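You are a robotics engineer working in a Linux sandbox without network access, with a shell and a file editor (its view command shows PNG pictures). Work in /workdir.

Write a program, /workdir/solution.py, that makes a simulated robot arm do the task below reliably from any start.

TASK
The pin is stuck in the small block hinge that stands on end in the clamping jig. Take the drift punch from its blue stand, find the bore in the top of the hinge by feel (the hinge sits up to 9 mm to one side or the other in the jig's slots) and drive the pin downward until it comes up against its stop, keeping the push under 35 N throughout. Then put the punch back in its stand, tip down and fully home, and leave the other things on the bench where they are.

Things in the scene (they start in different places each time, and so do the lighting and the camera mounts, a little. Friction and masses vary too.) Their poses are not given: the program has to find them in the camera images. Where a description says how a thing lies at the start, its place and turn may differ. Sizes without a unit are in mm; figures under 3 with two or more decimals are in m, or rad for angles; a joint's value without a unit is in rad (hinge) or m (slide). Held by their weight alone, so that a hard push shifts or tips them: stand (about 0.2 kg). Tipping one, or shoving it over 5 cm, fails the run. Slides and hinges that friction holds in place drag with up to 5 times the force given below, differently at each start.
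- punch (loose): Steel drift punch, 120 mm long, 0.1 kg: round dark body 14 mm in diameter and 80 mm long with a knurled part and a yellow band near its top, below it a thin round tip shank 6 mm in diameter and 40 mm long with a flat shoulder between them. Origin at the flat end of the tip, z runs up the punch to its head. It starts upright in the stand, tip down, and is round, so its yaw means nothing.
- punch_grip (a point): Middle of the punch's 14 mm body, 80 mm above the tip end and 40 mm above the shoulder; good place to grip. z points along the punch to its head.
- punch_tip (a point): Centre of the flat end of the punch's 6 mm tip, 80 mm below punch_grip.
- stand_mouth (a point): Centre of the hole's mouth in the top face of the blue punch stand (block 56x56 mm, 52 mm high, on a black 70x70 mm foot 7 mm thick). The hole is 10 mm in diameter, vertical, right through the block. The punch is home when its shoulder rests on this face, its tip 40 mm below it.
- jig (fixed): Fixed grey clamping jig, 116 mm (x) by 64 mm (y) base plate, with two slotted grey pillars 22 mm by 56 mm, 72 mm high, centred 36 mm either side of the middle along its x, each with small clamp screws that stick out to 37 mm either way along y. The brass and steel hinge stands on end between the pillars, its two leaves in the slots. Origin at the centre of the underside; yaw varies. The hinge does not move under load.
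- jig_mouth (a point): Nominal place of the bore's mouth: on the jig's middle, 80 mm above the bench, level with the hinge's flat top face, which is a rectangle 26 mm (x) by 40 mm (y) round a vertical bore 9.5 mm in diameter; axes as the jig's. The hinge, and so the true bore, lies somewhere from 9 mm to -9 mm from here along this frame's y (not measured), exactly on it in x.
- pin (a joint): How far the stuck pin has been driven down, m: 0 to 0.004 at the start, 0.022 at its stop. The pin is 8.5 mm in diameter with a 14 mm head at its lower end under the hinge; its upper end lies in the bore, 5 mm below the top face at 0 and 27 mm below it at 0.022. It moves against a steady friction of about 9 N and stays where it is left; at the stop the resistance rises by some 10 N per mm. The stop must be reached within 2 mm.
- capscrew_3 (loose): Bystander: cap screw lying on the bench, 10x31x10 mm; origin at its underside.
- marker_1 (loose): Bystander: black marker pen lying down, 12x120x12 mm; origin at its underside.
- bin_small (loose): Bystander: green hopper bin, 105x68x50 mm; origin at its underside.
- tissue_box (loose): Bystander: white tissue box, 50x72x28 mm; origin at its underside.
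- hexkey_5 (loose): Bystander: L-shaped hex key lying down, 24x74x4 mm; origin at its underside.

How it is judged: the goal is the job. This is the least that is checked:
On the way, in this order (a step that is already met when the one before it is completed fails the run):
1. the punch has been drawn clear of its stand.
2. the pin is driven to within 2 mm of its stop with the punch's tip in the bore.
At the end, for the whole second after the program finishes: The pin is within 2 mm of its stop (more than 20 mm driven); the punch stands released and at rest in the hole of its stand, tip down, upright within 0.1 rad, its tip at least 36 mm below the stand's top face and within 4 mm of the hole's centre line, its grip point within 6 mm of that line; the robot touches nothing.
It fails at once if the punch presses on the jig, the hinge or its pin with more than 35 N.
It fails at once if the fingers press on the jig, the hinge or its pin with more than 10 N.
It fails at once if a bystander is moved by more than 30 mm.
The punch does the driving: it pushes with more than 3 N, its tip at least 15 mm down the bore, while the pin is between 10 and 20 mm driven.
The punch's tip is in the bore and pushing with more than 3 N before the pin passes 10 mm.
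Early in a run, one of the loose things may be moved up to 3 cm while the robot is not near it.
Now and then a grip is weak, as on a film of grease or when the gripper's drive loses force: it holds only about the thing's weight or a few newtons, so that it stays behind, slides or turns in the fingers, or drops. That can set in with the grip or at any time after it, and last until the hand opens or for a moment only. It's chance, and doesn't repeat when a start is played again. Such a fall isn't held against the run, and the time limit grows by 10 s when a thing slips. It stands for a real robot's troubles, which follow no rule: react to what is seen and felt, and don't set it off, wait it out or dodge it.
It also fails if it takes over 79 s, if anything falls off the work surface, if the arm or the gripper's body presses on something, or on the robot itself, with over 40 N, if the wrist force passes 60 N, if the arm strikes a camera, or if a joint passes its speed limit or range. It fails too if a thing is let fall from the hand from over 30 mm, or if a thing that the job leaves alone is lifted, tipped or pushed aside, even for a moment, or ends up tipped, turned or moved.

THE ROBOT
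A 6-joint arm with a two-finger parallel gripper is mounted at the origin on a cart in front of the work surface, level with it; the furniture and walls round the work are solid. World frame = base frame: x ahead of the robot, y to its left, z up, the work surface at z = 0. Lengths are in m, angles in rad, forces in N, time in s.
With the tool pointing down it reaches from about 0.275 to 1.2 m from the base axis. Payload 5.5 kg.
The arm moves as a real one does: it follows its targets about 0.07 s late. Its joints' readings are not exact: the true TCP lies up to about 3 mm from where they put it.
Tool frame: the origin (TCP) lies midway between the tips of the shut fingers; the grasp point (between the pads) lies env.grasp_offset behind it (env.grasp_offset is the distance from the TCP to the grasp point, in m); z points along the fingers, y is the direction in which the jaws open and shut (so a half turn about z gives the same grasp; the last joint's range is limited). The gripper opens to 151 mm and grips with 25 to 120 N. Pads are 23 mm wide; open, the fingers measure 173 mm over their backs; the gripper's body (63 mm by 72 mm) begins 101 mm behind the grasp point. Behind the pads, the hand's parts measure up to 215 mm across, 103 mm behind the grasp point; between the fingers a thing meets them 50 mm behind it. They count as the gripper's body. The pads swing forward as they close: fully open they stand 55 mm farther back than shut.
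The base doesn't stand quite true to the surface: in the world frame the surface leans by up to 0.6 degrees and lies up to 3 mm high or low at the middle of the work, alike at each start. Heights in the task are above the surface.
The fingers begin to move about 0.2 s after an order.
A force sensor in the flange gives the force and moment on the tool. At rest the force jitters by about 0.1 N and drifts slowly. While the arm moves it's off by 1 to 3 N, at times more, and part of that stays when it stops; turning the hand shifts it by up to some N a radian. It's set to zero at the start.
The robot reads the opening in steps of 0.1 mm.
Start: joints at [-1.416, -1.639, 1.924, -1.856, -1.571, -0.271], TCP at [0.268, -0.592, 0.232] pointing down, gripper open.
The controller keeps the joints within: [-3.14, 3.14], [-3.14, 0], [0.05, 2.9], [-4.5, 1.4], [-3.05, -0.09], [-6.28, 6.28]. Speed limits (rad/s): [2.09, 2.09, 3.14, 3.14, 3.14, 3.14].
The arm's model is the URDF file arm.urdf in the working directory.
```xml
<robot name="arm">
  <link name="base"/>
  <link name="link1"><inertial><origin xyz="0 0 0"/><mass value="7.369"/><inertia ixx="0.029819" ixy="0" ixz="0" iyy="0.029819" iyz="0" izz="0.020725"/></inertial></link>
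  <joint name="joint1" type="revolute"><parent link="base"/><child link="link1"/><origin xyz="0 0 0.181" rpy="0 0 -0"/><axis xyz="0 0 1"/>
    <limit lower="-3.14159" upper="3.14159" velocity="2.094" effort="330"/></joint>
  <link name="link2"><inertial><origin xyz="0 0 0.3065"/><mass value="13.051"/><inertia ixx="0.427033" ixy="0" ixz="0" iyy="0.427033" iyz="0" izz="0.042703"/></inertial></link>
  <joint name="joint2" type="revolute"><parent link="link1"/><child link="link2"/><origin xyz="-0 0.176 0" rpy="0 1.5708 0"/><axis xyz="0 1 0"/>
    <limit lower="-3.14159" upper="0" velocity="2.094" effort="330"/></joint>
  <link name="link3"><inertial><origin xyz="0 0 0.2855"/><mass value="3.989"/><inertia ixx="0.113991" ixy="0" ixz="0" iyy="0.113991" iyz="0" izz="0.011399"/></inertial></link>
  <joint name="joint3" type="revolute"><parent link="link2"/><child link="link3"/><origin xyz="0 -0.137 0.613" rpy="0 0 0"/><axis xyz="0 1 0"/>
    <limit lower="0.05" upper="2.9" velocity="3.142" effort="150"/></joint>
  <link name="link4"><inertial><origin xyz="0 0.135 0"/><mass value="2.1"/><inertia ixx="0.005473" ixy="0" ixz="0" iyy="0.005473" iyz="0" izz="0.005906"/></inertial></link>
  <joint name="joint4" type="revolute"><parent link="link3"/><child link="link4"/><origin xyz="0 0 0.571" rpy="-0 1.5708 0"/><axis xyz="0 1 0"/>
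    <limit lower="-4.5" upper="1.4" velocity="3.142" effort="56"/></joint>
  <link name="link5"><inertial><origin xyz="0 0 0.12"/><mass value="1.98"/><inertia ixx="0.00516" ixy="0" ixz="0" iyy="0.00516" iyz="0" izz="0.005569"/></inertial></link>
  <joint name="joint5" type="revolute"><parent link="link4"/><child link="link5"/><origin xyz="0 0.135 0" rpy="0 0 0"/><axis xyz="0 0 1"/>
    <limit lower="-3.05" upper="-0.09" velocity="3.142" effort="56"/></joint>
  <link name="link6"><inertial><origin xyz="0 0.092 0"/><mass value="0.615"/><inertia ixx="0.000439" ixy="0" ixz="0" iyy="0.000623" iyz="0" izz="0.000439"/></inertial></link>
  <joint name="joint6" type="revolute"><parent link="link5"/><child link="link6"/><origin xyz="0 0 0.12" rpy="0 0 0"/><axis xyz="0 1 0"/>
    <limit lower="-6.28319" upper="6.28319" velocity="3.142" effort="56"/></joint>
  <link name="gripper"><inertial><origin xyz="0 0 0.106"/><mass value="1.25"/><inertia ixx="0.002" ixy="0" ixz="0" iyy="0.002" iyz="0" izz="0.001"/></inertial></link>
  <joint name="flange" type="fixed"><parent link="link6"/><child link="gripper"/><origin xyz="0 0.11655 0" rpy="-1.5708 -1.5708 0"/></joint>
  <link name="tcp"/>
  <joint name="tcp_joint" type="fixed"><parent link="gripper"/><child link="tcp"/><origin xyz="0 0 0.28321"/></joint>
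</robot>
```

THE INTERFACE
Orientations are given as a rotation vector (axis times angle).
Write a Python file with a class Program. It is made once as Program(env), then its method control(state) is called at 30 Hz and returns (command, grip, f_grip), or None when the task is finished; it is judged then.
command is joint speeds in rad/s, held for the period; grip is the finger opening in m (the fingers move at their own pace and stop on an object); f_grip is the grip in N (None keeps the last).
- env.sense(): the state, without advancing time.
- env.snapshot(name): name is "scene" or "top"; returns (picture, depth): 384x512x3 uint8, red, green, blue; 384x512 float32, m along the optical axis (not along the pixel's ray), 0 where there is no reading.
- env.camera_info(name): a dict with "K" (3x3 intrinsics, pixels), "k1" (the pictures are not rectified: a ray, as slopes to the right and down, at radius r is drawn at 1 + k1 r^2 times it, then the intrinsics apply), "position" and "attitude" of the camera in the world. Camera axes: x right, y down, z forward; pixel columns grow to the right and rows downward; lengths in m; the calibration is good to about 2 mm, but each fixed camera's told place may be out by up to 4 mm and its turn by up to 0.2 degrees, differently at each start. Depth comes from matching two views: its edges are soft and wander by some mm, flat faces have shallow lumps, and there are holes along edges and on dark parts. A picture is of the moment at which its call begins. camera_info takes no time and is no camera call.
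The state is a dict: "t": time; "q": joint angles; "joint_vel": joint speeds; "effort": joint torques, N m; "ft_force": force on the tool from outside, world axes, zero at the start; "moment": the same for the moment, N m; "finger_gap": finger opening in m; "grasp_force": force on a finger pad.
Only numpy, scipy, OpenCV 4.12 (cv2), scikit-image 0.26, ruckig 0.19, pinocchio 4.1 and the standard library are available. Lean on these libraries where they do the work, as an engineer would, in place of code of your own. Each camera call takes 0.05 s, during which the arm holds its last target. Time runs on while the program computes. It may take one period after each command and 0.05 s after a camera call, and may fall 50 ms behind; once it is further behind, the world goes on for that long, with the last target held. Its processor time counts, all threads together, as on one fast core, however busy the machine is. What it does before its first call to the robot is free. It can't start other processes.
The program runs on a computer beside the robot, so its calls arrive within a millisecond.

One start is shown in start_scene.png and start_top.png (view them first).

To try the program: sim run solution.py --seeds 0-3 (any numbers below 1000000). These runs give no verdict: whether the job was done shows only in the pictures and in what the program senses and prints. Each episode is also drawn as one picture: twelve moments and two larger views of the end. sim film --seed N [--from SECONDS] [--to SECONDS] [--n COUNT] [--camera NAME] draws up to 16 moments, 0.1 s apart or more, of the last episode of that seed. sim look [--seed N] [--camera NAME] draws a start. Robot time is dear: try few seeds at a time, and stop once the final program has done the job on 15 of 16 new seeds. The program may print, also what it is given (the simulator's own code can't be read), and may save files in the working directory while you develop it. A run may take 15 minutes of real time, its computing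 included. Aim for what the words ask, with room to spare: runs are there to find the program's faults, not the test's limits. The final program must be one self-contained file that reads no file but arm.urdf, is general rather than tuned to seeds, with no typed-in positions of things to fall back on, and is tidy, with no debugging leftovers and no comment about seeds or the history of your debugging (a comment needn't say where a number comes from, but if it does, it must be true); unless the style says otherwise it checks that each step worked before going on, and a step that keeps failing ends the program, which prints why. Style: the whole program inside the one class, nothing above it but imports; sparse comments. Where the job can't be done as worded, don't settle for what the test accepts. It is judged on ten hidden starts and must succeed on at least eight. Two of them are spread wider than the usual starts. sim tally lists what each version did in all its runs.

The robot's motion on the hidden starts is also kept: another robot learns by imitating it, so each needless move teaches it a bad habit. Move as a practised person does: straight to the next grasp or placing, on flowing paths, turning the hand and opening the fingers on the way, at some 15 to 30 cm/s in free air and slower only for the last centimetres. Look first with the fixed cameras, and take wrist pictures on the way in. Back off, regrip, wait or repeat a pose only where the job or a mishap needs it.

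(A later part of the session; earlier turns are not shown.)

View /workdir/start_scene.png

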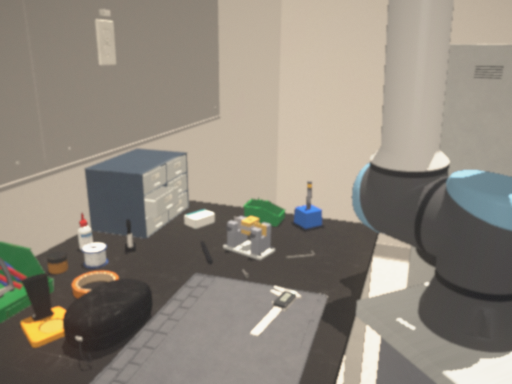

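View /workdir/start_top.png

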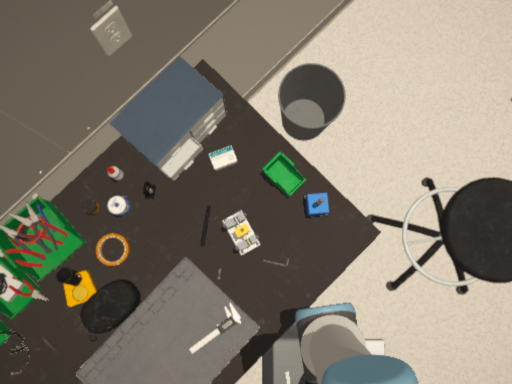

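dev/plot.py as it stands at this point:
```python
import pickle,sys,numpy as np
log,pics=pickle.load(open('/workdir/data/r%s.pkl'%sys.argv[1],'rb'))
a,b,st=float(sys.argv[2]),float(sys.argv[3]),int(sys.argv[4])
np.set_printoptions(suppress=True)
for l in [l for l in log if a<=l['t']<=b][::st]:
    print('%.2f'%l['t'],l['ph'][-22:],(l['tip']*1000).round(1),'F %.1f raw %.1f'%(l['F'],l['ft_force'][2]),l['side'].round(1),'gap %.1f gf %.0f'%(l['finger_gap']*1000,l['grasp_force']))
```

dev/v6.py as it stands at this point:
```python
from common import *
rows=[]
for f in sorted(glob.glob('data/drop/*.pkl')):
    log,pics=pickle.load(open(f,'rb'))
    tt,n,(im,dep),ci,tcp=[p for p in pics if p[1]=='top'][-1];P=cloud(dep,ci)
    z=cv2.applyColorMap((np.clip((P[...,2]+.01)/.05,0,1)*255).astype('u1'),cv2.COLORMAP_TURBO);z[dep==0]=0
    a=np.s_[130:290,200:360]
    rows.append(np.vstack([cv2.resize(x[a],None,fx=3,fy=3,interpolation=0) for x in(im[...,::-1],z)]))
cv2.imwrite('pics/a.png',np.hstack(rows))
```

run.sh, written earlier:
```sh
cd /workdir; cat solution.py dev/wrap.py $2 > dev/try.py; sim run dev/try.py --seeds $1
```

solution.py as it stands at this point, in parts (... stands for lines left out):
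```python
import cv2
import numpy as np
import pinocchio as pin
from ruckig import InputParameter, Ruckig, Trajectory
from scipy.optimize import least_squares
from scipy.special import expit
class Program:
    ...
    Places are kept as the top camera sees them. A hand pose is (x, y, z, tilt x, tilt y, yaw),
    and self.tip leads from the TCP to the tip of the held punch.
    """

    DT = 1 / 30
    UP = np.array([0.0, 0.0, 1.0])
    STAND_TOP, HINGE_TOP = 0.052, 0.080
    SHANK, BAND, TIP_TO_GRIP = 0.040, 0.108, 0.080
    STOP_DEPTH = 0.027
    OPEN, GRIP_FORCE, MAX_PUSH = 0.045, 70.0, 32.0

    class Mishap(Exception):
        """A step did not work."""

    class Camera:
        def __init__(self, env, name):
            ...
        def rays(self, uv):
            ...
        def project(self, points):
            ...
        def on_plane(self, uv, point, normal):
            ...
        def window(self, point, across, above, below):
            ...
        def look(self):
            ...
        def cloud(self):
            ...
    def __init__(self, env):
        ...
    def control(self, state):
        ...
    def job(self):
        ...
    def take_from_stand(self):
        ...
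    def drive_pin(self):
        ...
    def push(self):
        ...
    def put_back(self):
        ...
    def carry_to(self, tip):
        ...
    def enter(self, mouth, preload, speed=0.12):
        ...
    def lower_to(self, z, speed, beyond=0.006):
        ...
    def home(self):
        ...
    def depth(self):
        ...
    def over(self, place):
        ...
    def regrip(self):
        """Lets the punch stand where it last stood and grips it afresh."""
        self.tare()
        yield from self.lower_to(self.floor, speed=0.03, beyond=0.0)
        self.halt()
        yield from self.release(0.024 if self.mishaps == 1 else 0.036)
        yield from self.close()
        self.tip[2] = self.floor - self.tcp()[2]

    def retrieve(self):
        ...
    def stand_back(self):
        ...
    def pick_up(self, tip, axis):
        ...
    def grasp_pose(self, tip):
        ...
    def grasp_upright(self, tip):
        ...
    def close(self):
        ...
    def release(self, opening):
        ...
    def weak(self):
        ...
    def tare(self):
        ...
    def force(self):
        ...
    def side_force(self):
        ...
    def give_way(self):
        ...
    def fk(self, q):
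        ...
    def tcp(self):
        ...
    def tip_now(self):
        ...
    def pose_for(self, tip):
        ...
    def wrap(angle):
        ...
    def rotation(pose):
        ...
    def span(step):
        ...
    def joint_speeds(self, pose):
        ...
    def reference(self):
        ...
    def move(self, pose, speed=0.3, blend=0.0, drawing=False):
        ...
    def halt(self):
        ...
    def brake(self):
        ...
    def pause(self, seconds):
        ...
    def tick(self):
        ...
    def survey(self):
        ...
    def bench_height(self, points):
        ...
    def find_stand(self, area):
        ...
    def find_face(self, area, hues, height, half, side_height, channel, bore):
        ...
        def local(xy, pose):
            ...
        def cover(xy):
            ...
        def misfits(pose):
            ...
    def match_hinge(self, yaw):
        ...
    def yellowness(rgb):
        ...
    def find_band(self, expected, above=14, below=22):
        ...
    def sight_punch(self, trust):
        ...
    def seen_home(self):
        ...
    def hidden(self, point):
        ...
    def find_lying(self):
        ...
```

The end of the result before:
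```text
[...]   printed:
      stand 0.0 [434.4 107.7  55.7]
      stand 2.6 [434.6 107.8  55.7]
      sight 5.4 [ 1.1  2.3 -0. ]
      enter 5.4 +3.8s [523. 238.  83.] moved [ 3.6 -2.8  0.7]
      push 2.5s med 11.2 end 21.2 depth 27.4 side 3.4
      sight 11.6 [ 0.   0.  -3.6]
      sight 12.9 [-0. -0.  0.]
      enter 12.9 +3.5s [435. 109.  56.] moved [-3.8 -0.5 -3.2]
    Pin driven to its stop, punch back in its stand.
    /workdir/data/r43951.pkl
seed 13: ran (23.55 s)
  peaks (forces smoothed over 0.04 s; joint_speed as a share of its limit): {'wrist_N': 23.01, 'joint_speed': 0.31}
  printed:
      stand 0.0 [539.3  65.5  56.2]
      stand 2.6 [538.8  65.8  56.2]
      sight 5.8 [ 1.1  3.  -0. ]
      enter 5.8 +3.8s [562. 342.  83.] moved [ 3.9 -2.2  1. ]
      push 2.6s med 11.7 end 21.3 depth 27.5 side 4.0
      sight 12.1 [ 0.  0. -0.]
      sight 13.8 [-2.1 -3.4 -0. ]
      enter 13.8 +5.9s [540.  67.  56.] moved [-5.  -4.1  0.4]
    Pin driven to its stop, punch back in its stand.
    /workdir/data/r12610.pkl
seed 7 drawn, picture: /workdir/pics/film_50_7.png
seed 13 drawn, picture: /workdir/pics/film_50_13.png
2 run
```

```bash
cd /workdir; python dev/plot.py 27251 5.6 9.6 3; rm data/drop/*; cp data/r{38013,96635}.pkl data/drop; sed -i 's/\[-1\];P=/[-1];P=/' dev/v6.py; python dev/v6.py
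```

View /workdir/pics/a.png

```bash
cd /workdir; ls -t pics | head; sim film --seed 3 --from 13 --to 29 --n 16
```

```text
5.62 regrip/lower_to [436.4 -21.6  25.6] F 0.5 raw -0.5 [-0.2 -0.3] gap 14.0 gf 1
5.72 regrip/lower_to [436.4 -21.6  22.7] F 0.4 raw -0.5 [-0.2 -0.3] gap 14.0 gf 1
5.82 regrip/lower_to [436.4 -21.6  20.9] F 0.2 raw -0.7 [-0.1 -0.3] gap 14.0 gf 1
5.92 regrip/lower_to [436.4 -21.6  19.8] F 0.7 raw -0.3 [-0.2 -0.3] gap 14.0 gf 1
6.02 regrip/lower_to [436.4 -21.6  18.9] F 0.4 raw -0.5 [-0.2 -0.3] gap 14.0 gf 1
6.12 regrip/lower_to [436.4 -21.6  17.9] F 0.4 raw -0.6 [-0.2 -0.3] gap 14.0 gf 1
6.22 regrip/release [436.6 -21.7  17.1] F 4.1 raw 3.1 [-0.5 -0.2] gap 14.0 gf 2
6.32 regrip/release [436.5 -21.7  17.2] F 0.1 raw -0.8 [-0.1 -0.2] gap 14.0 gf 1
6.42 regrip/release [436.5 -21.6  17.3] F 1.2 raw 0.3 [0.2 0.3] gap 17.7 gf 0
6.52 regrip/close [436.5 -21.6  17.3] F 1.2 raw 0.2 [0.1 0.3] gap 24.0 gf 0
6.62 regrip/close [436.5 -21.6  17.3] F 1.2 raw 0.3 [0.1 0.3] gap 24.0 gf 0
6.72 regrip/close [436.5 -21.7  17.3] F 1.2 raw 0.2 [0.1 0.3] gap 15.0 gf 0
6.82 rive_pin/carry_to/move [436.9 -21.9  16.3] F 7.8 raw 6.9 [-1.8 -0.5] gap 10.5 gf 70
6.92 rive_pin/carry_to/move [436.4 -21.7  17.2] F -1.2 raw -2.2 [-0.  -0.3] gap 10.4 gf 70
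7.02 in/carry_to/move/brake [436.  -21.5  23.8] F -1.7 raw -2.7 [-0.1 -0.1] gap 13.3 gf 11
7.12 in/carry_to/move/brake [436.5 -21.7  36.1] F 2.1 raw 1.2 [-0.  -0.1] gap 13.8 gf 3
7.22 ry_to/move/brake/pause [437.  -21.9  42.2] F 1.8 raw 0.9 [ 0. -0.] gap 13.8 gf 3
7.32 brake [436.7 -21.8  42.4] F 0.9 raw -0.1 [0.1 0. ] gap 13.8 gf 3
7.42 brake [436.6 -21.7  42.3] F 0.8 raw -0.1 [0.2 0. ] gap 13.8 gf 3
7.52 brake/pause [436.6 -21.7  42.2] F 0.8 raw -0.1 [0.2 0.1] gap 13.8 gf 3
7.62 regrip/lower_to [436.7 -21.8  41.9] F 1.0 raw 1.1 [-0.1 -0. ] gap 13.7 gf 3
7.72 regrip/lower_to [436.7 -21.7  39.2] F -0.4 raw -0.3 [-0.2  0. ] gap 13.7 gf 3
7.82 regrip/lower_to [436.6 -21.7  36.2] F 0.4 raw 0.5 [-0.2 -0. ] gap 13.7 gf 4
7.92 regrip/lower_to [436.6 -21.7  33.1] F 0.5 raw 0.6 [-0.2 -0.1] gap 13.7 gf 4
8.02 regrip/lower_to [436.6 -21.7  30.1] F 0.9 raw 1.0 [-0.2 -0.1] gap 13.7 gf 4
8.12 regrip/lower_to [436.6 -21.7  27.1] F 1.1 raw 1.2 [-0.3 -0.1] gap 13.8 gf 3
8.22 regrip/lower_to [436.6 -21.7  24.2] F 0.3 raw 0.4 [-0.2 -0.1] gap 13.8 gf 3
8.32 regrip/lower_to [436.5 -21.7  21.8] F 0.0 raw 0.1 [-0.2 -0. ] gap 13.8 gf 3
8.42 regrip/lower_to [436.5 -21.7  20.4] F 0.3 raw 0.4 [-0.2 -0. ] gap 13.8 gf 3
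8.52 regrip/lower_to [436.6 -21.7  19.4] F 0.5 raw 0.6 [-0.3 -0. ] gap 13.8 gf 3
8.62 regrip/lower_to [436.6 -21.7  18.4] F 0.1 raw 0.2 [-0.2 -0.1] gap 13.8 gf 3
8.72 regrip/lower_to [436.6 -21.7  17.4] F 0.1 raw 0.2 [-0.2 -0.1] gap 13.8 gf 3
8.82 regrip/lower_to [436.6 -21.7  16.4] F 0.3 raw 0.4 [-0.2 -0. ] gap 13.8 gf 3
8.92 regrip/release [436.6 -21.7  15.4] F -0.2 raw -0.1 [-0.1 -0.1] gap 13.8 gf 3
9.02 regrip/release [436.5 -21.7  15.6] F -0.1 raw 0.0 [-0.2  0. ] gap 13.8 gf 3
9.12 regrip/release [436.6 -21.7  15.7] F 0.4 raw 0.5 [-0.1  0.3] gap 17.5 gf 0
9.22 regrip/close [436.6 -21.7  15.7] F -0.0 raw 0.1 [-0.1  0.3] gap 33.4 gf 0
9.32 regrip/close [436.6 -21.7  15.7] F -0.1 raw -0.0 [-0.   0.3] gap 35.9 gf 0
9.42 regrip/close [436.6 -21.7  15.7] F -0.2 raw -0.1 [-0.   0.3] gap 27.0 gf 0
9.52 regrip/close [436.6 -21.8  15.8] F 14.7 raw 14.8 [-3.2  1.1] gap 11.7 gf 42
```

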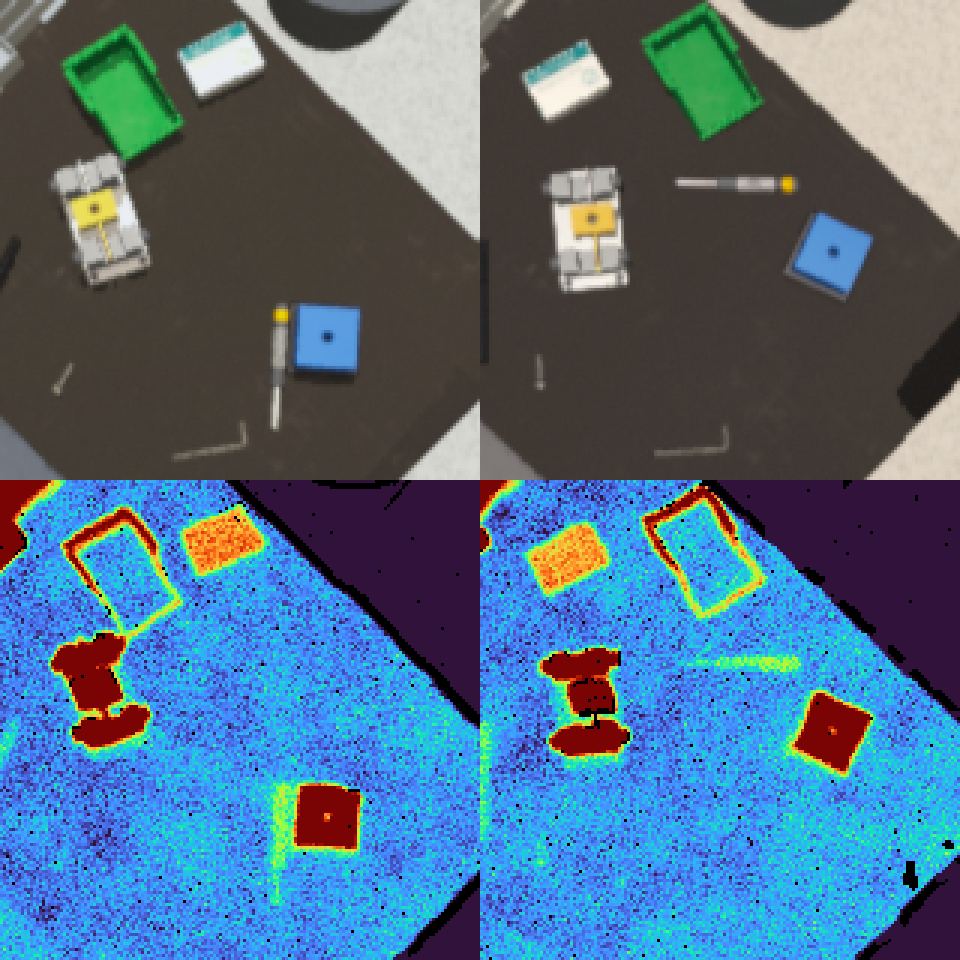

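```text
a.png
film_50_13.png
film_50_7.png
film_48_9.png
film_48_3.png
film_46_6.png
film_45_2.png
film_44_4.png
film_43_11.png
film_42_8.png
picture: /workdir/pics/part_1_3.png
```

View /workdir/pics/part_1_3.png

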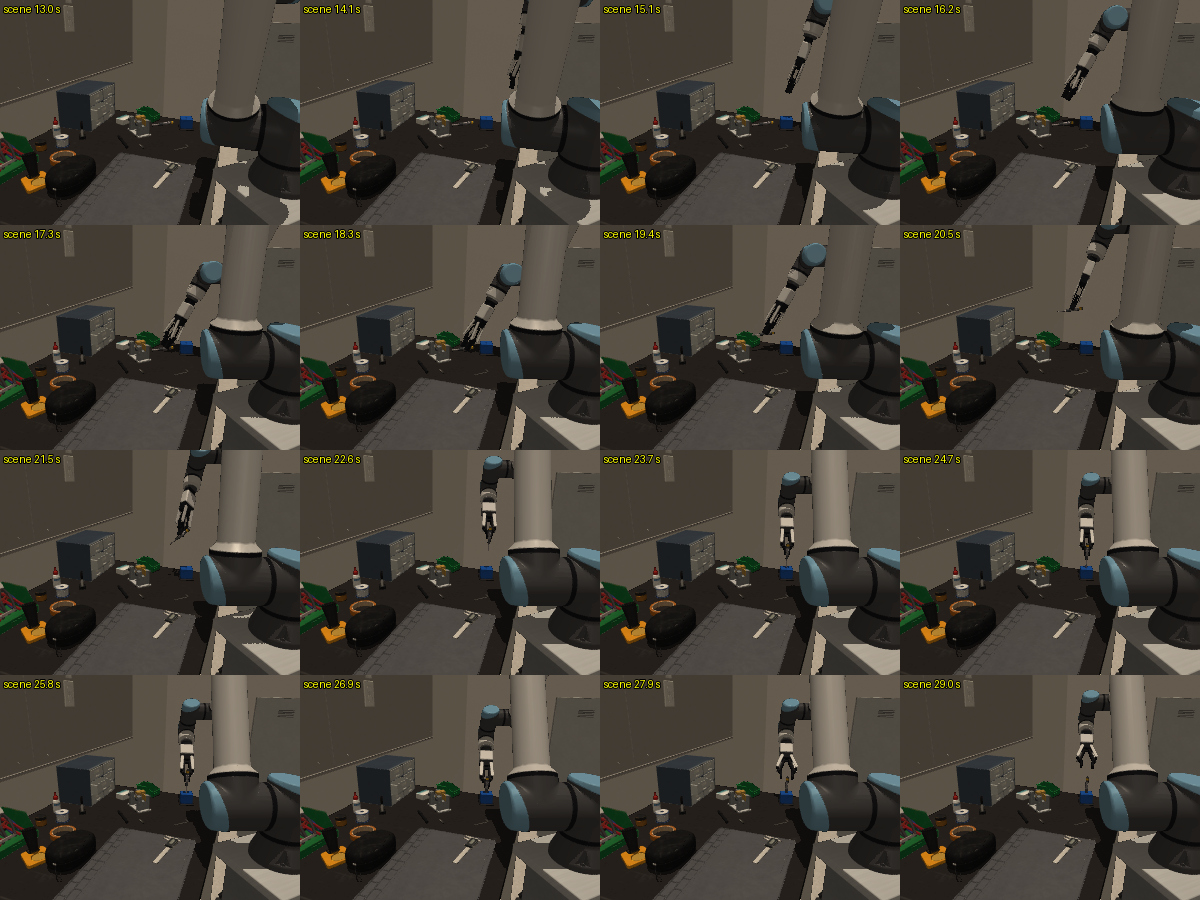

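```bash
cd /workdir; cat > dev/e3.py <<'E'
exec(open('dev/ed.py').read())
rep('''else 0.036)
''','''else 0.036)
        self.tare()
''')
save()
E
python dev/e3.py; cat >> dev/wrap.py <<'E'
    def find_band(s,e,**k):
        r=super().find_band(e,**k); print('    band',None if r is None else ((r-e)*1000).round(1)); return r
E
sh dev/run.sh 20-27 | grep -v -e drawn -e printed -e ' stand [0-9]' -e sight
```

```text
seed 20: ran (16.13 s, 0.05 s of it while the program computed)
  peaks (forces smoothed over 0.04 s; joint_speed as a share of its limit): {'wrist_N': 23.31, 'joint_speed': 0.32}
        band [-1.2 -2.3 -1.7]
      enter 5.3 +1.5s [518. 188.  83.] moved [0. 0. 0.]
      push 2.3s med 11.6 end 22.2 depth 25.9 side 2.5
        band [ 0.2  0.4 -1.8]
        band [-1.  -1.3 -1.1]
      enter 10.8 +1.5s [454. -74.  58.] moved [0. 0. 0.]
        band None
    Pin driven to its stop, punch back in its stand.
    /workdir/data/r92504.pkl
seed 21: ran (15.67 s, 0.05 s of it while the program computed)
  peaks (forces smoothed over 0.04 s; joint_speed as a share of its limit): {'wrist_N': 23.68, 'joint_speed': 0.35}
        band [3.2 5.7 0.6]
      enter 5.2 +1.5s [520. 147.  84.] moved [0. 0. 0.]
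      push 2.4s med 12.0 end 22.3 depth 27.1 side 3.9
        band [-0.1 -0.2  0.4]
        band [-0.9 -1.3  0.4]
      enter 10.3 +1.6s [460.  29.  56.] moved [0. 0. 0.]
        band [0.1 0.1 0.4]
    Pin driven to its stop, punch back in its stand.
    /workdir/data/r97987.pkl
seed 22: ran (16.25 s)
  peaks (forces smoothed over 0.04 s; joint_speed as a share of its limit): {'wrist_N': 23.52, 'joint_speed': 0.32}
        band [ 0.1  0.1 -2.1]
      enter 5.3 +1.5s [501. 216.  87.] moved [0. 0. 0.]
      push 2.4s med 11.9 end 23.0 depth 27.0 side 2.8
        band [ 0.   0.  -2.3]
        band [-1.3 -1.6 -1.3]
      enter 10.9 +1.5s [455. -67.  60.] moved [0. 0. 0.]
        band None
    Pin driven to its stop, punch back in its stand.
    /workdir/data/r12353.pkl
seed 23: ran (16.45 s)
  peaks (forces smoothed over 0.04 s; joint_speed as a share of its limit): {'wrist_N': 24.43, 'joint_speed': 0.35}
        band [-0.  -0.  -0.3]
      enter 5.5 +1.5s [411. 298.  79.] moved [0. 0. 0.]
      push 2.4s med 11.9 end 22.9 depth 27.2 side 3.1
        band [ 0.4  1.  -0.5]
        band [-0.9 -1.3  0.1]
      enter 11.1 +1.6s [462.  48.  52.] moved [0. 0. 0.]
        band [-0.2 -0.2  0.2]
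    Pin driven to its stop, punch back in its stand.
    /workdir/data/r85153.pkl
seed 24: ran (16.85 s)
  peaks (forces smoothed over 0.04 s; joint_speed as a share of its limit): {'wrist_N': 24.21, 'joint_speed': 0.31}
        band [ 2.9  5.3 -7.6]
      enter 5.3 +2.1s [485. 193.  73.] moved [ 1.4 -1.4 -0.9]
      push 2.6s med 12.3 end 23.3 depth 27.4 side 3.8
        band [0.2 0.4 0.1]
        band [-0.1 -0.2  0.1]
      enter 11.4 +1.6s [536.  21.  46.] moved [0. 0. 0.]
        band [-0.5 -0.7 -0.5]
    Pin driven to its stop, punch back in its stand.
    /workdir/data/r46236.pkl
seed 25: ran (15.78 s)
  peaks (forces smoothed over 0.04 s; joint_speed as a share of its limit): {'wrist_N': 23.69, 'joint_speed': 0.33}
        band [-0.7 -1.3 -0.7]
      enter 5.1 +1.5s [521. 164.  75.] moved [0. 0. 0.]
      push 2.4s med 11.6 end 22.2 depth 26.3 side 2.8
        band [-0.2 -0.5 -1.2]
        band [-0.9 -1.3 -0.1]
      enter 10.4 +1.6s [466. -27.  49.] moved [0. 0. 0.]
        band None
    Pin driven to its stop, punch back in its stand.
    /workdir/data/r67918.pkl
seed 26: ran (16.32 s)
  peaks (forces smoothed over 0.04 s; joint_speed as a share of its limit): {'wrist_N': 22.79, 'joint_speed': 0.37}
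        band [ 0.9  1.9 -2.3]
      enter 5.6 +1.5s [605. 245.  80.] moved [0. 0. 0.]
      push 2.3s med 11.1 end 21.1 depth 25.9 side 2.8
        band [ 0.3  0.7 -2.1]
        band [ 0.7  1.  -1.1]
      enter 11.0 +1.6s [430.  62.  54.] moved [0. 0. 0.]
        band [ 0.9  1.2 -1.1]
    Pin driven to its stop, punch back in its stand.
    /workdir/data/r8474.pkl
seed 27: ran (18.33 s)
  peaks (forces smoothed over 0.04 s; joint_speed as a share of its limit): {'wrist_N': 22.25, 'joint_speed': 0.31}
        band [ 1.1  2.8 -2.2]
      enter 5.7 +1.5s [624. 309.  80.] moved [0. 0. 0.]
        band [-0.2 -0.6  5.1]
    8.3 s: the punch slides in the fingers
      push 1.9s med 10.7 end 19.5 depth 27.1 side 3.1
        band [-0.2 -0.6 -0.7]
        band [-1.5 -2.1  0.8]
      enter 12.8 +1.5s [509. -11.  55.] moved [0. 0. 0.]
        band [-1.2 -1.6 -1.2]
    Pin driven to its stop, punch back in its stand.
    /workdir/data/r12415.pkl
8 run
```

```bash
cd /workdir; python dev/plot.py 46236 3.7 5.4 2 | awk '{print $1,$NF,$(NF-2)}' | tr '\n' ';'; echo; python dev/plot.py 12415 6.9 9.3 3
sed -i 's/0.040, 0.108, 0.080/0.040, 0.107, 0.080/' solution.py
cat > dev/per.py <<'E'
class Program(Program):
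    def control(s,st):
        s.state=st; s.survey()
        p = s.top.cloud()[s.top.window(s.stand, 15, 15, 15)].reshape(-1, 3) - s.stand
        n=np.count_nonzero((np.hypot(*p[:, :2].T) < 0.012) & (np.abs(p[:, 2] - 0.07) < 0.02))
        e=s.home()+s.BAND*s.UP; b=s.find_band(e,8,8)
        print('R',(s.stand*1000).round(),(s.bore*1000).round(),s.side_shift.round(1),n,None if b is None else ((b-e)*1000).round(1))
E
cat solution.py dev/per.py > dev/look.py; for r in 100-115 116-131 132-147; do sim run dev/look.py --seeds $r | grep -v -e peaks -e printed -e ': ran'; done
```

```bash
cd /workdir; sed -n 1,420p solution.py
```

```text
3.72 0 36.0;3.78 0 25.3;3.85 1 14.7;3.92 69 10.5;3.98 70 10.5;4.05 70 10.4;4.12 70 10.4;4.18 70 10.4;4.25 70 10.4;4.32 70 10.4;4.38 70 10.4;4.45 70 10.4;4.52 70 10.4;4.58 70 10.4;4.65 70 10.4;4.72 70 10.4;4.78 70 10.4;4.85 70 10.4;4.92 70 10.4;4.98 70 10.4;5.05 56 11.1;5.12 6 13.6;5.18 5 13.7;5.25 72 10.3;5.32 72 10.3;
6.90 drive_pin/enter/enter [623.4 308.5  79.2] F -0.2 raw -1.2 [-0. -0.] gap 12.2 gf 32
7.00 drive_pin/enter/enter [623.4 308.5  78.2] F 0.2 raw -0.8 [-0. -0.] gap 12.2 gf 32
7.10 drive_pin/enter/enter [623.4 308.5  77.2] F 0.2 raw -0.8 [ 0. -0.] gap 12.2 gf 32
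7.20 drive_pin/push/push [623.5 308.5  76.2] F 0.4 raw -0.6 [-0. -0.] gap 12.2 gf 32
7.30 drive_pin/push/push [623.4 308.5  75. ] F 0.3 raw -0.7 [-0.  0.] gap 12.2 gf 32
7.40 drive_pin/push/push [623.5 308.5  73.8] F 4.7 raw 3.7 [-0.4 -0.4] gap 12.3 gf 32
7.50 drive_pin/push/push [623.7 308.5  72.9] F 4.4 raw 3.4 [-0.6 -1. ] gap 12.3 gf 32
7.60 drive_pin/push/push [623.8 308.5  71.8] F 4.3 raw 3.3 [-0.5 -0.9] gap 12.3 gf 32
7.70 drive_pin/push/push [623.8 308.5  70.6] F 4.2 raw 3.2 [-0.4 -0.8] gap 12.3 gf 32
7.80 drive_pin/push/push [623.8 308.5  69.4] F 4.4 raw 3.4 [-0.5 -0.8] gap 12.3 gf 32
7.90 drive_pin/push/push [623.8 308.5  68.2] F 4.4 raw 3.3 [-0.4 -0.8] gap 12.3 gf 32
8.00 drive_pin/push/push [623.8 308.5  67. ] F 4.6 raw 3.6 [-0.4 -0.8] gap 12.3 gf 32
8.15 brake [623.8 308.5  70.8] F 4.7 raw 3.6 [-0.4 -0.8] gap 12.3 gf 32
8.25 brake/pause [623.8 308.5  70.2] F 4.3 raw 3.3 [-0.3 -0.6] gap 12.3 gf 32
8.35 regrip/release [623.8 308.5  70.1] F 0.0 raw 3.2 [-0. -0.] gap 12.3 gf 32
8.45 regrip/release [623.8 308.5  70.2] F -2.4 raw 0.8 [0.2 0.3] gap 12.3 gf 31
8.55 regrip/release [623.8 308.5  70.2] F -1.9 raw 1.4 [0.2 0.3] gap 12.3 gf 31
8.65 regrip/close [623.8 308.5  70.1] F 0.1 raw 0.5 [ 0. -0.] gap 23.7 gf 0
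8.75 regrip/close [623.8 308.5  70.1] F 0.2 raw 0.6 [ 0. -0.] gap 24.0 gf 0
8.85 regrip/close [623.8 308.5  70.1] F -0.0 raw 0.4 [ 0. -0.] gap 20.2 gf 0
8.95 drive_pin/push/push [624.1 308.6  71.9] F 3.6 raw 4.0 [-0.5  0.4] gap 10.5 gf 70
9.05 drive_pin/push/push [624.4 308.6  71.5] F 10.7 raw 11.1 [-2.9 -1.2] gap 10.5 gf 71
9.15 drive_pin/push/push [624.3 308.6  70.5] F 10.6 raw 11.0 [-2.5 -0.8] gap 10.5 gf 71
9.25 drive_pin/push/push [624.2 308.6  69.5] F 10.8 raw 11.2 [-2.2 -0.6] gap 10.5 gf 71
    R [477. 127.  53.] [612. 262.  79.] [-1.2 -1.4] 23 [ 0.   0.1 -1.6]
    R [477. -21.  54.] [507. 259.  80.] [-1.7  0.3] 18 [ 0.5  0.7 -0.1]
    R [511.  46.  56.] [403. 245.  84.] [2.  2.9] 19 [0.3 0.4 0.8]
    R [459. 120.  53.] [485. 312.  80.] [ 5.  -0.4] 14 [ 1.   1.7 -0.8]
    R [464.  30.  50.] [621. 284.  76.] [-0.9 -0.9] 21 [0.8 1.2 0.6]
    R [513.  62.  51.] [550. 326.  78.] [ 2.8 -2.4] 19 [0.6 1.  0.5]
seed 106: stopped at 0.05 s: the program stopped with an error, or used up its computing time (0.05 s)
    Traceback (most recent call last):
      File "/workdir/dev/look.py", line 640, in control
        s.state=st; s.survey()
                    ~~~~~~~~^^
      File "/workdir/dev/look.py", line 503, in survey
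        raise self.Mishap("the stand is not seen")
    program.Program.Mishap: the stand is not seen
    R [468. -45.  54.] [616. 292.  80.] [-0.6  0.3] 26 [ 0.5  0.7 -0.9]
    R [526.  42.  54.] [546. 160.  81.] [0.3 0.8] 25 [0.3 0.5 0.4]
    R [540.  25.  58.] [467. 157.  85.] [-3.5  2.3] 23 [-0.1 -0.1 -0.3]
    R [430.  75.  55.] [568. 217.  81.] [-1.1  0.3] 22 [ 0.6  0.9 -0.1]
    R [564.  19.  54.] [471. 277.  81.] [0.3 0.3] 24 [1.3 1.9 2. ]
    R [476. -14.  57.] [491. 208.  84.] [0.7 0.5] 22 [0.6 0.7 1. ]
    R [568.  49.  53.] [596. 237.  80.] [ 0.5 -0.5] 20 [0.4 0.6 0.3]
    R [429.  33.  59.] [412. 169.  86.] [-3.8  2.1] 17 [ 0.9  1.3 -0.9]
    R [436. -48.  57.] [452. 217.  83.] [-0.5 -0.4] 25 None
16 run
    R [446. -54.  50.] [529. 307.  75.] [ 0.8 -1.6] 21 [3.  3.6 0.4]
    R [521.  39.  52.] [433. 243.  80.] [2.1 2.1] 25 [1.  1.5 2.6]
    R [508. 134.  52.] [459. 278.  80.] [-0.2  1.3] 20 [0.1 0.2 0.8]
    R [524.   1.  54.] [484. 263.  81.] [3.2 0.3] 22 [ 1.5  2.2 -0.7]
    R [442.  37.  55.] [444. 262.  81.] [-1.3 -1.1] 25 [ 0.3  0.5 -1.6]
    R [535. -12.  57.] [555. 221.  83.] [-1.9  2.1] 20 [0.3 0.5 0.9]
    R [425.  34.  54.] [501. 153.  81.] [-1.   0.6] 18 [ 0.3  0.4 -1.1]
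seed 123: stopped at 0.05 s: the program stopped with an error, or used up its computing time (0.05 s)
    Traceback (most recent call last):
      File "/workdir/dev/look.py", line 640, in control
        s.state=st; s.survey()
                    ~~~~~~~~^^
      File "/workdir/dev/look.py", line 503, in survey
        raise self.Mishap("the stand is not seen")
    program.Program.Mishap: the stand is not seen
    R [443.   1.  54.] [529. 223.  81.] [-0.7  0.2] 23 [-0.  -0.  -0.2]
    R [562.  31.  58.] [603. 246.  84.] [-0.4 -0.6] 26 [ 0.1  0.1 -1.2]
    R [477.  64.  54.] [587. 334.  80.] [-1.3 -0.8] 20 [-0.3 -0.4 -1.2]
    R [456.  99.  57.] [501. 253.  84.] [1.8 2.4] 18 [ 0.4  0.5 -0.1]
    R [495. 126.  50.] [616. 121.  78.] [ 0.3 -0.4] 18 [ 0.7  1.1 -0.5]
    R [477.  61.  53.] [613. 300.  79.] [ 0.6 -1.2] 24 [ 1.4  2.  -0.3]
    R [469.  69.  52.] [611. 115.  80.] [1.8 0.3] 28 [ 0.5  0.8 -1.2]
    R [451. -68.  55.] [551. 276.  81.] [-0.9  1.6] 22 None
16 run
    R [447.  14.  54.] [413. 156.  81.] [1.  0.7] 21 [0.5 0.7 2.2]
    R [505.  72.  57.] [611. 250.  84.] [0.5 0.6] 22 [ 0.8  1.3 -0.5]
    R [492.  67.  54.] [474. 193.  81.] [-0.3  1.5] 25 [ 0.5  0.8 -0.8]
    R [427.  34.  51.] [564. 229.  77.] [-2.4  0.7] 23 [0.9 1.2 0.6]
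    R [439. -28.  57.] [497. 157.  84.] [1.2 0.2] 23 [0.3 0.4 0.7]
    R [483.  43.  50.] [525. 209.  77.] [ 1.  -0.1] 22 [ 1.2  1.7 -1. ]
    R [579.  54.  57.] [453. 152.  85.] [-0.3  2.8] 20 [0.2 0.4 1.8]
    R [429.  75.  57.] [602. 281.  82.] [-1.8  1.4] 21 [ 0.2  0.3 -0.9]
    R [462.  53.  55.] [586. 183.  82.] [-0.3  0.3] 22 [0.7 0.9 0.5]
    R [541.  17.  53.] [631. 217.  79.] [-2.6  0.3] 25 [0.  0.1 0.1]
    R [477.  37.  54.] [361. 263.  82.] [1.6 0.7] 20 [ 1.6  2.3 -0.2]
    R [469.  73.  59.] [511. 348.  85.] [-0.2  1.1] 18 [0.6 0.9 0.2]
    R [520.  98.  54.] [560. 203.  81.] [-2.3 -0. ] 22 [ 0.5  0.8 -0.4]
    R [537.  87.  48.] [632. 175.  74.] [ 1.9 -3.2] 23 [ 0.7  1.1 -1.4]
    R [482. -45.  56.] [528. 322.  81.] [-1.2  0.1] 22 [ 0.1  0.1 -1.8]
    R [507.  68.  56.] [432. 322.  82.] [ 1.2 -1. ] 19 [ 1.4  2.1 -0.2]
16 run
```

```text
import cv2
import numpy as np
import pinocchio as pin
from ruckig import InputParameter, Ruckig, Trajectory
from scipy.optimize import least_squares
from scipy.special import expit


class Program:
    """Drives a stuck hinge pin to its stop with a drift punch and puts the punch back.

    Places are kept as the top camera sees them. A hand pose is (x, y, z, tilt x, tilt y, yaw),
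    and self.tip leads from the TCP to the tip of the held punch.
    """

    DT = 1 / 30
    UP = np.array([0.0, 0.0, 1.0])
    STAND_TOP, HINGE_TOP = 0.052, 0.080
    SHANK, BAND, TIP_TO_GRIP = 0.040, 0.107, 0.080
    STOP_DEPTH = 0.027
    OPEN, GRIP_FORCE, MAX_PUSH = 0.045, 70.0, 32.0

    class Mishap(Exception):
        """A step did not work."""

    class Camera:
        def __init__(self, env, name):
            info = env.camera_info(name)
            self.env, self.name, self.k1 = env, name, info["k1"]
            self.focal, self.centre = np.diag(info["K"])[:2], np.array(info["K"])[:2, 2]
            self.position, self.R = np.array(info["position"]), pin.exp3(np.array(info["attitude"]))
            self.pixels = np.stack(np.mgrid[:384, :512][::-1], axis=-1)
            self.all_rays = self.rays(self.pixels).astype(np.float32)

        def rays(self, uv):
            drawn = (uv - self.centre) / self.focal
            slope = drawn / (1 + self.k1 * (drawn ** 2).sum(-1, keepdims=True))
            return slope @ self.R[:, :2].T + self.R[:, 2]

        def project(self, points):
            local = (points - self.position) @ self.R
            slope = local[..., :2] / local[..., 2:]
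            return slope * (1 + self.k1 * (slope ** 2).sum(-1, keepdims=True)) * self.focal + self.centre

        def on_plane(self, uv, point, normal):
            rays = self.rays(uv)
            return self.position + rays * ((point - self.position) @ normal / (rays @ normal))[..., None]

        def window(self, point, across, above, below):
            u, v = np.round(self.project(point)).astype(int)
            return np.s_[max(v - above, 0):v + below + 1, max(u - across, 0):u + across + 1]

        def look(self):
            self.rgb, self.depth = self.env.snapshot(self.name)

        def cloud(self):
            points = self.all_rays * self.depth[..., None] + self.position.astype(np.float32)
            points[self.depth == 0] = np.nan
            return points

    def __init__(self, env):
        self.env = env
        self.model = pin.buildModelFromUrdf("arm.urdf")
        self.data = self.model.createData()
        self.tcp_frame = self.model.getFrameId("tcp")
        self.top, self.side = self.Camera(env, "top"), self.Camera(env, "scene")
        self.legs, self.clock = [], 0.0
        self.grip = self.OPEN
        self.punch = "in stand"
        self.driven = self.stand_dragged = False
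        self.drags, self.tip, self.mishaps = [], np.zeros(3), 0
        self.script = None

    def control(self, state):
        self.state = state
        if self.script is None:
            self.q = np.array(state["q"])
            hand = self.fk(self.q)
            self.goal = np.r_[hand.translation, 0.0, 0.0, pin.rpy.matrixToRpy(hand.rotation)[2]]
            self.start, self.sent, self.stride = self.goal.copy(), self.goal.copy(), np.zeros(6)
            self.tare()
            self.script = self.job()
        try:
            next(self.script)
        except StopIteration:
            return None
        except self.Mishap as why:
            print(f"Gave up: {why}")
            return None
        self.clock += self.DT
        pose = self.reference()
        self.sent, self.stride = pose, pose - self.sent
        return self.joint_speeds(pose), self.grip, self.GRIP_FORCE

    # The job

    def job(self):
        self.survey()
        # The jaws close across the side camera's view, so that it sees the punch between them.
        self.view = ((self.stand + self.bore) / 2 - self.side.position) * [1, 1, 0]
        self.view /= np.linalg.norm(self.view)
        self.yaw = self.goal[5] + self.wrap(2 * (np.arctan2(self.view[1], self.view[0]) - self.goal[5])) / 2
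        while not (self.driven and self.punch == "in stand"):
            try:
                if self.punch == "in stand":
                    yield from self.take_from_stand()
                elif self.punch in ("lost", "missed"):
                    yield from self.retrieve()
                elif self.punch == "slipping":
                    yield from self.regrip()
                elif self.driven or self.goal[3:5].any():
                    yield from self.put_back()
                else:
                    yield from self.drive_pin()
            except self.Mishap as why:
                self.mishaps += 1
                yield from self.brake()
                if self.mishaps > 6:
                    raise
                print(f"{self.state['t']:.1f} s: {why}")
        print("Pin driven to its stop, punch back in its stand.")

    def take_from_stand(self):
        self.grip = self.OPEN
        if not self.over(self.stand) or self.goal[3:5].any():
            yield from self.move(self.grasp_pose(self.home() + 0.11 * self.UP), blend=0.05)
            self.top.look()
            seen = self.find_stand(self.top.window(self.stand, 40, 40, 40))
            # The hand's shadow makes this look the less exact one: it only serves to follow a moved stand.
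            if seen is not None and np.linalg.norm(seen - self.stand) > 0.005:
                self.stand = seen
            yield from self.move(self.grasp_pose(self.home() + 0.11 * self.UP), blend=0.02)
        yield from self.grasp_upright(self.home())
        self.stand_dragged = True

    def drive_pin(self):
        if not self.over(self.bore) or self.depth() < 0.003:
            yield from self.carry_to(self.bore + 0.04 * self.UP)
            shift = self.sight_punch(trust=0.0)
            if shift is None:
                raise self.Mishap("the punch is not seen in the hand")
            if self.stand_dragged:
                # Centring the punch in the jaws drags the stand along, but for the play in its hole.
                self.stand[:2] += shift[:2] * max(0.4, 1 - 0.0012 / np.linalg.norm(shift[:2]))
                self.stand_dragged = False
            self.bore = yield from self.enter(self.bore, preload=5.0)
        yield from self.push()
        self.sight_punch(trust=np.inf)
        if self.depth() < self.STOP_DEPTH - 0.005:
            raise self.Mishap("the pin is short of its stop")
        self.driven = True

    def push(self):
        depths, borne = [], max(self.depth(), 0.009)
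        while True:
            depth, force = self.depth(), self.force()
            depths.append(depth)
            if force > 7.5:
                borne = depth
                if 0.011 < depth < 0.020:
                    self.drags.append(force)
            if depth > self.STOP_DEPTH - 0.005 and self.drags and force > np.median(self.drags) + 8:
                return
            if depth > self.STOP_DEPTH - 0.002 and force > self.MAX_PUSH - 1:
                return
            if self.weak() or depth > min(borne + 0.004, self.STOP_DEPTH + 0.006):
                shift, borne = self.sight_punch(trust=np.inf), depth
                if self.weak() or shift is None or shift[2] > 0:
                    self.punch, self.floor = "slipping", self.tip_now()[2]
                    raise self.Mishap("the punch slides in the fingers")
                if depth > self.STOP_DEPTH + 0.006:
                    raise self.Mishap("no stop was felt")
            if len(depths) > 45 and depth - depths[-45] < 0.0002:
                self.halt()
                if depth < 0.006:
                    self.bore[2] -= depth
                raise self.Mishap("the pin does not move")
            self.goal[2] -= min(0.012, 0.0005 * (self.MAX_PUSH - force)) * self.DT
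            self.give_way()
            yield from self.tick()

    def put_back(self):
        yield from self.carry_to(self.stand + 0.05 * self.UP)
        sure = self.sight_punch(trust=0.0 if self.goal[3:5].any() else 0.004) is not None
        if not sure:
            yield from self.move(self.pose_for(self.stand + 0.03 * self.UP), speed=0.1, blend=0.005)
        mouth = yield from self.enter(self.stand, preload=3.5, speed=0.12 if sure else 0.025)
        home = mouth[2] - self.SHANK
        seated = yield from self.lower_to(home, speed=0.04 if sure else 0.025)
        seated = seated and self.tip_now()[2] - home < 0.005
        if not seated and self.tip_now()[2] - home > 0.025:
            raise self.Mishap("the punch sticks in the stand's mouth")
        yield from self.release(self.OPEN)
        back = -self.rotation(self.goal)[:, 2]
        yield from self.move(self.goal + np.r_[0.08 * back + 0.08 * (1 - back[2]) * self.UP, 0, 0, 0], speed=0.2)
        self.side.look()
        if not (self.seen_home() or seated and self.hidden(self.home() + self.BAND * self.UP)):
            raise self.Mishap("the punch is not seen at home")
        self.punch = "in stand"

    def carry_to(self, tip):
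        """Draws the punch straight up, clear of whatever it stands in, and takes its tip to tip."""
        rise = self.tip_now()
        if rise[2] < self.bore[2] + 0.01:
            self.floor, rise[2] = rise[2], self.bore[2] + 0.045
            yield from self.move(self.pose_for(rise), speed=0.2, blend=0.055 if self.over(self.stand) else 0.03,
                                 drawing=True)
        yield from self.move(self.pose_for(tip), blend=0.008)

    def enter(self, mouth, preload, speed=0.12):
        """Lowers the tip into a hole, feeling for it in a spiral if it lands beside it. Returns the mouth."""
        yield from self.move(self.pose_for(mouth + 0.0055 * self.UP), speed=speed, blend=0.001)
        for n in range(90):
            level = self.tip_now()[2]
            if n == 6:
                self.tare()
            if n > 6 and self.force() > 2.5:
                break
            if level < mouth[2] - 0.003:
                return mouth
            self.goal[2] -= 0.01 * self.DT
            yield from self.tick()
        self.halt()
        centre, angle, pitch = self.goal[:2].copy(), 0.0, 0.0024 / (2 * np.pi)
        while self.tip_now()[2] > level - 0.002:
            if np.linalg.norm(self.side_force()) > 9:
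                self.halt()
                return np.r_[self.tip_now()[:2], mouth[2]]
            if self.force() < 0.35 * preload:
                self.goal[:2] += 0.5 * (self.tcp()[:2] - self.goal[:2])
                self.goal[2] -= 0.006 * self.DT
            else:
                self.goal[2] -= 0.0003 * (preload - self.force()) * self.DT
                angle += 0.012 * self.DT / (pitch * np.hypot(angle, 1))
                if pitch * angle > 0.011:
                    raise self.Mishap("no hole was felt")
                self.goal[:2] = centre + pitch * angle * np.array([np.cos(angle), np.sin(angle)])
            yield from self.tick()
        return np.r_[self.tip_now()[:2], level]

    def lower_to(self, z, speed, beyond=0.006):
        """Lowers the tip until something bears it, expected at height z. Returns whether that was felt."""
        while self.force() < 4:
            left = self.tip_now()[2] - z
            if left < -beyond:
                return False
            self.goal[2] -= np.clip(4 * (left - 0.003), 0.01, speed) * self.DT
            self.give_way()
            yield from self.tick()
        self.halt()
        return True

    def home(self):
        return self.stand - self.SHANK * self.UP

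    def depth(self):
        return self.bore[2] - self.tip_now()[2]

    def over(self, place):
        return np.linalg.norm((self.tcp() - place)[:2]) < 0.02

    # Mishaps

    def regrip(self):
        """Lets the punch stand where it last stood and grips it afresh."""
        self.tare()
        yield from self.lower_to(self.floor, speed=0.03, beyond=0.0)
        self.halt()
        yield from self.release(0.024 if self.mishaps == 1 else 0.036)
        self.tare()
        yield from self.close()
        self.tip[2] = self.floor - self.tcp()[2]

    def retrieve(self):
        self.grip = self.OPEN
        yield from self.pause(0.3)
        self.side.look()
        band = self.find_band(self.bore + (self.BAND - 0.015) * self.UP, above=10, below=10)
        if band is not None and band[2] - self.BAND < self.bore[2] + 0.003:
            yield from self.grasp_upright(np.r_[self.bore[:2], band[2] - self.BAND])
            return
        if self.punch == "lost" and self.seen_home():
            self.punch = "in stand"
            return
        yield from self.stand_back()
        seen = self.find_stand(np.s_[:, :])
        if seen is None:
            raise self.Mishap("the stand is not seen")
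        self.stand, self.stand_dragged = seen, False
        points = self.top.cloud()[self.top.window(self.stand, 15, 15, 15)].reshape(-1, 3) - self.stand
        if np.count_nonzero((np.hypot(*points[:, :2].T) < 0.012) & (np.abs(points[:, 2] - 0.07) < 0.02)) > 4:
            self.punch = "in stand"
            return
        lying = self.find_lying()
        for _ in range(10):
            yield from self.pause(0.3)
            self.top.look()
            before, lying = lying, self.find_lying()
            if before and lying and np.linalg.norm(before[0] - lying[0]) < 0.002:
                yield from self.pick_up(*lying)
                return
        raise self.Mishap("the punch is not seen lying at rest")

    def stand_back(self):
        """Takes the arm out of the top camera's view of the work and looks."""
        height = self.bore[2] + 0.13
        if self.goal[2] < height:
            yield from self.move(np.r_[self.goal[:2], height, self.goal[3:]], blend=0.02)
        way = self.start[:2] - self.stand[:2]
        yield from self.move(np.r_[self.stand[:2] + 0.2 * way / np.linalg.norm(way), height, 0, 0, self.yaw])
        self.top.look()

    def pick_up(self, tip, axis):
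        """Grips the lying punch with the hand leaning over its head, then turns it upright."""
        opening = 0.036
        turn = self.wrap(np.arctan2(self.view[1], self.view[0]) - np.arctan2(-axis[1], -axis[0]))
        points = self.top.cloud()[self.top.window(tip, 80, 80, 80)].reshape(-1, 3)
        points = points[points[:, 2] - self.bench_height(points) > 0.02]
        points = np.vstack([points * [1, 1, share] for share in (1, 0.7, 0.4)])
        options = []
        for lean in np.radians([45, 30, 15, 0]):
            for along in (0.074, 0.06):
                corner = 0.0115 * np.sin(lean)
                place = tip + along * axis + (corner - 0.007) * self.UP
                pose = np.r_[place, lean * np.cross(self.UP, axis)[:2], self.yaw - turn]
                x, y, z = np.abs((points - place) @ self.rotation(pose)).T
                touching = ((x < np.interp(z, [0.04, 0.05, 0.11, 0.12], [0.017, 0.026, 0.026, 0.045]))
                            & (y < np.interp(z, [0.03, 0.06], [0.032, 0.056])))
                cramped = np.linalg.norm((place + 0.4 * np.sin(lean) * axis)[:2]) < 0.33
                options.append((cramped, max(np.count_nonzero(touching), 3), len(options), lean, corner, pose))
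        _, crowding, _, lean, corner, pose = min(options)
        if crowding > 60:
            raise self.Mishap("the punch lies where the fingers do not fit")
        self.grip = opening
        yield from self.move(pose + [0, 0, 0.14, 0, 0, 0], blend=0.015)
        yield from self.move(pose + [0, 0, 0.008, 0, 0, 0], speed=0.15)
        yield from self.pause(0.15)
        self.tare()
        self.tip = np.zeros(3)
        yield from self.lower_to(pose[2], speed=0.01)
        yield from self.move(self.goal + [0, 0, 0.0025, 0, 0, 0], blend=0.002)
        yield from self.close()
        self.tip = np.r_[(tip - self.goal[:3])[:2], 0.007 - corner - 0.001]
        in_hand = self.rotation(pose).T @ self.tip
        yield from self.move(self.goal + [0, 0, 0.2, 0, 0, 0], speed=0.2, blend=0.08)
        upright = np.r_[self.goal[:3], (np.pi / 2 - lean) * np.cross(self.UP, self.view)[:2], self.yaw]
        self.tip = self.rotation(upright) @ in_hand
        upright[:2] = (self.stand - self.tip)[:2]
        yield from self.move(upright, blend=0.02)

    # The hand

    def grasp_pose(self, tip):
        return np.r_[tip + (self.TIP_TO_GRIP - self.env.grasp_offset) * self.UP, 0, 0, self.yaw]

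    def grasp_upright(self, tip):
        self.punch = "missed"
        if np.linalg.norm((self.goal[:3] - tip)[:2]) > 0.004:
            yield from self.move(self.grasp_pose(tip + 0.07 * self.UP), blend=0.004)
        yield from self.move(self.grasp_pose(tip), speed=0.15, blend=0.012)
        yield from self.close()
        self.tip = tip - self.goal[:3]

    def close(self):
        self.grip = 0.0
        for _ in range(30):
            yield
            if self.state["grasp_force"] > 0.7 * self.GRIP_FORCE and not self.legs:
                break
        if not 0.002 < self.state["finger_gap"] < 0.018:
            raise self.Mishap("the fingers missed the punch")
        self.punch = "held"

    def release(self, opening):
        self.punch, self.grip = "lost", opening
        for _ in range(45):
            yield
            if self.state["finger_gap"] > 0.018:
                return
        raise self.Mishap("the fingers do not open")

    def weak(self):
        return self.state["grasp_force"] < 0.3 * self.GRIP_FORCE

    def tare(self):
        self.zero = self.state["ft_force"][2], np.array(self.state["moment"])

    def force(self):
        return self.state["ft_force"][2] - self.zero[0]

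    def side_force(self):
        # The moment about the flange is a steadier measure of it than the force reading.
        lever = self.tip + 0.283 * self.rotation(self.goal)[:, 2]
        moment = self.state["moment"] - self.zero[1]
        return (np.array([moment[1], -moment[0]]) + lever[:2] * self.force()) / min(lever[2], -0.2)

    def give_way(self):
        load = self.side_force()
        self.goal[:2] += np.clip(0.0006 * (load - np.clip(load, -0.7, 0.7)), -0.005, 0.005) * self.DT

    # Motion

    def fk(self, q):
        pin.framesForwardKinematics(self.model, self.data, q)
        return self.data.oMf[self.tcp_frame].copy()

    def tcp(self):
        return self.fk(np.array(self.state["q"])).translation.copy()

    def tip_now(self):
        return self.tcp() + self.tip

    def pose_for(self, tip):
        return np.r_[tip - self.tip, self.goal[3:]]

    @staticmethod
    def wrap(angle):
        return (angle + np.pi) % (2 * np.pi) - np.pi

    @staticmethod
```

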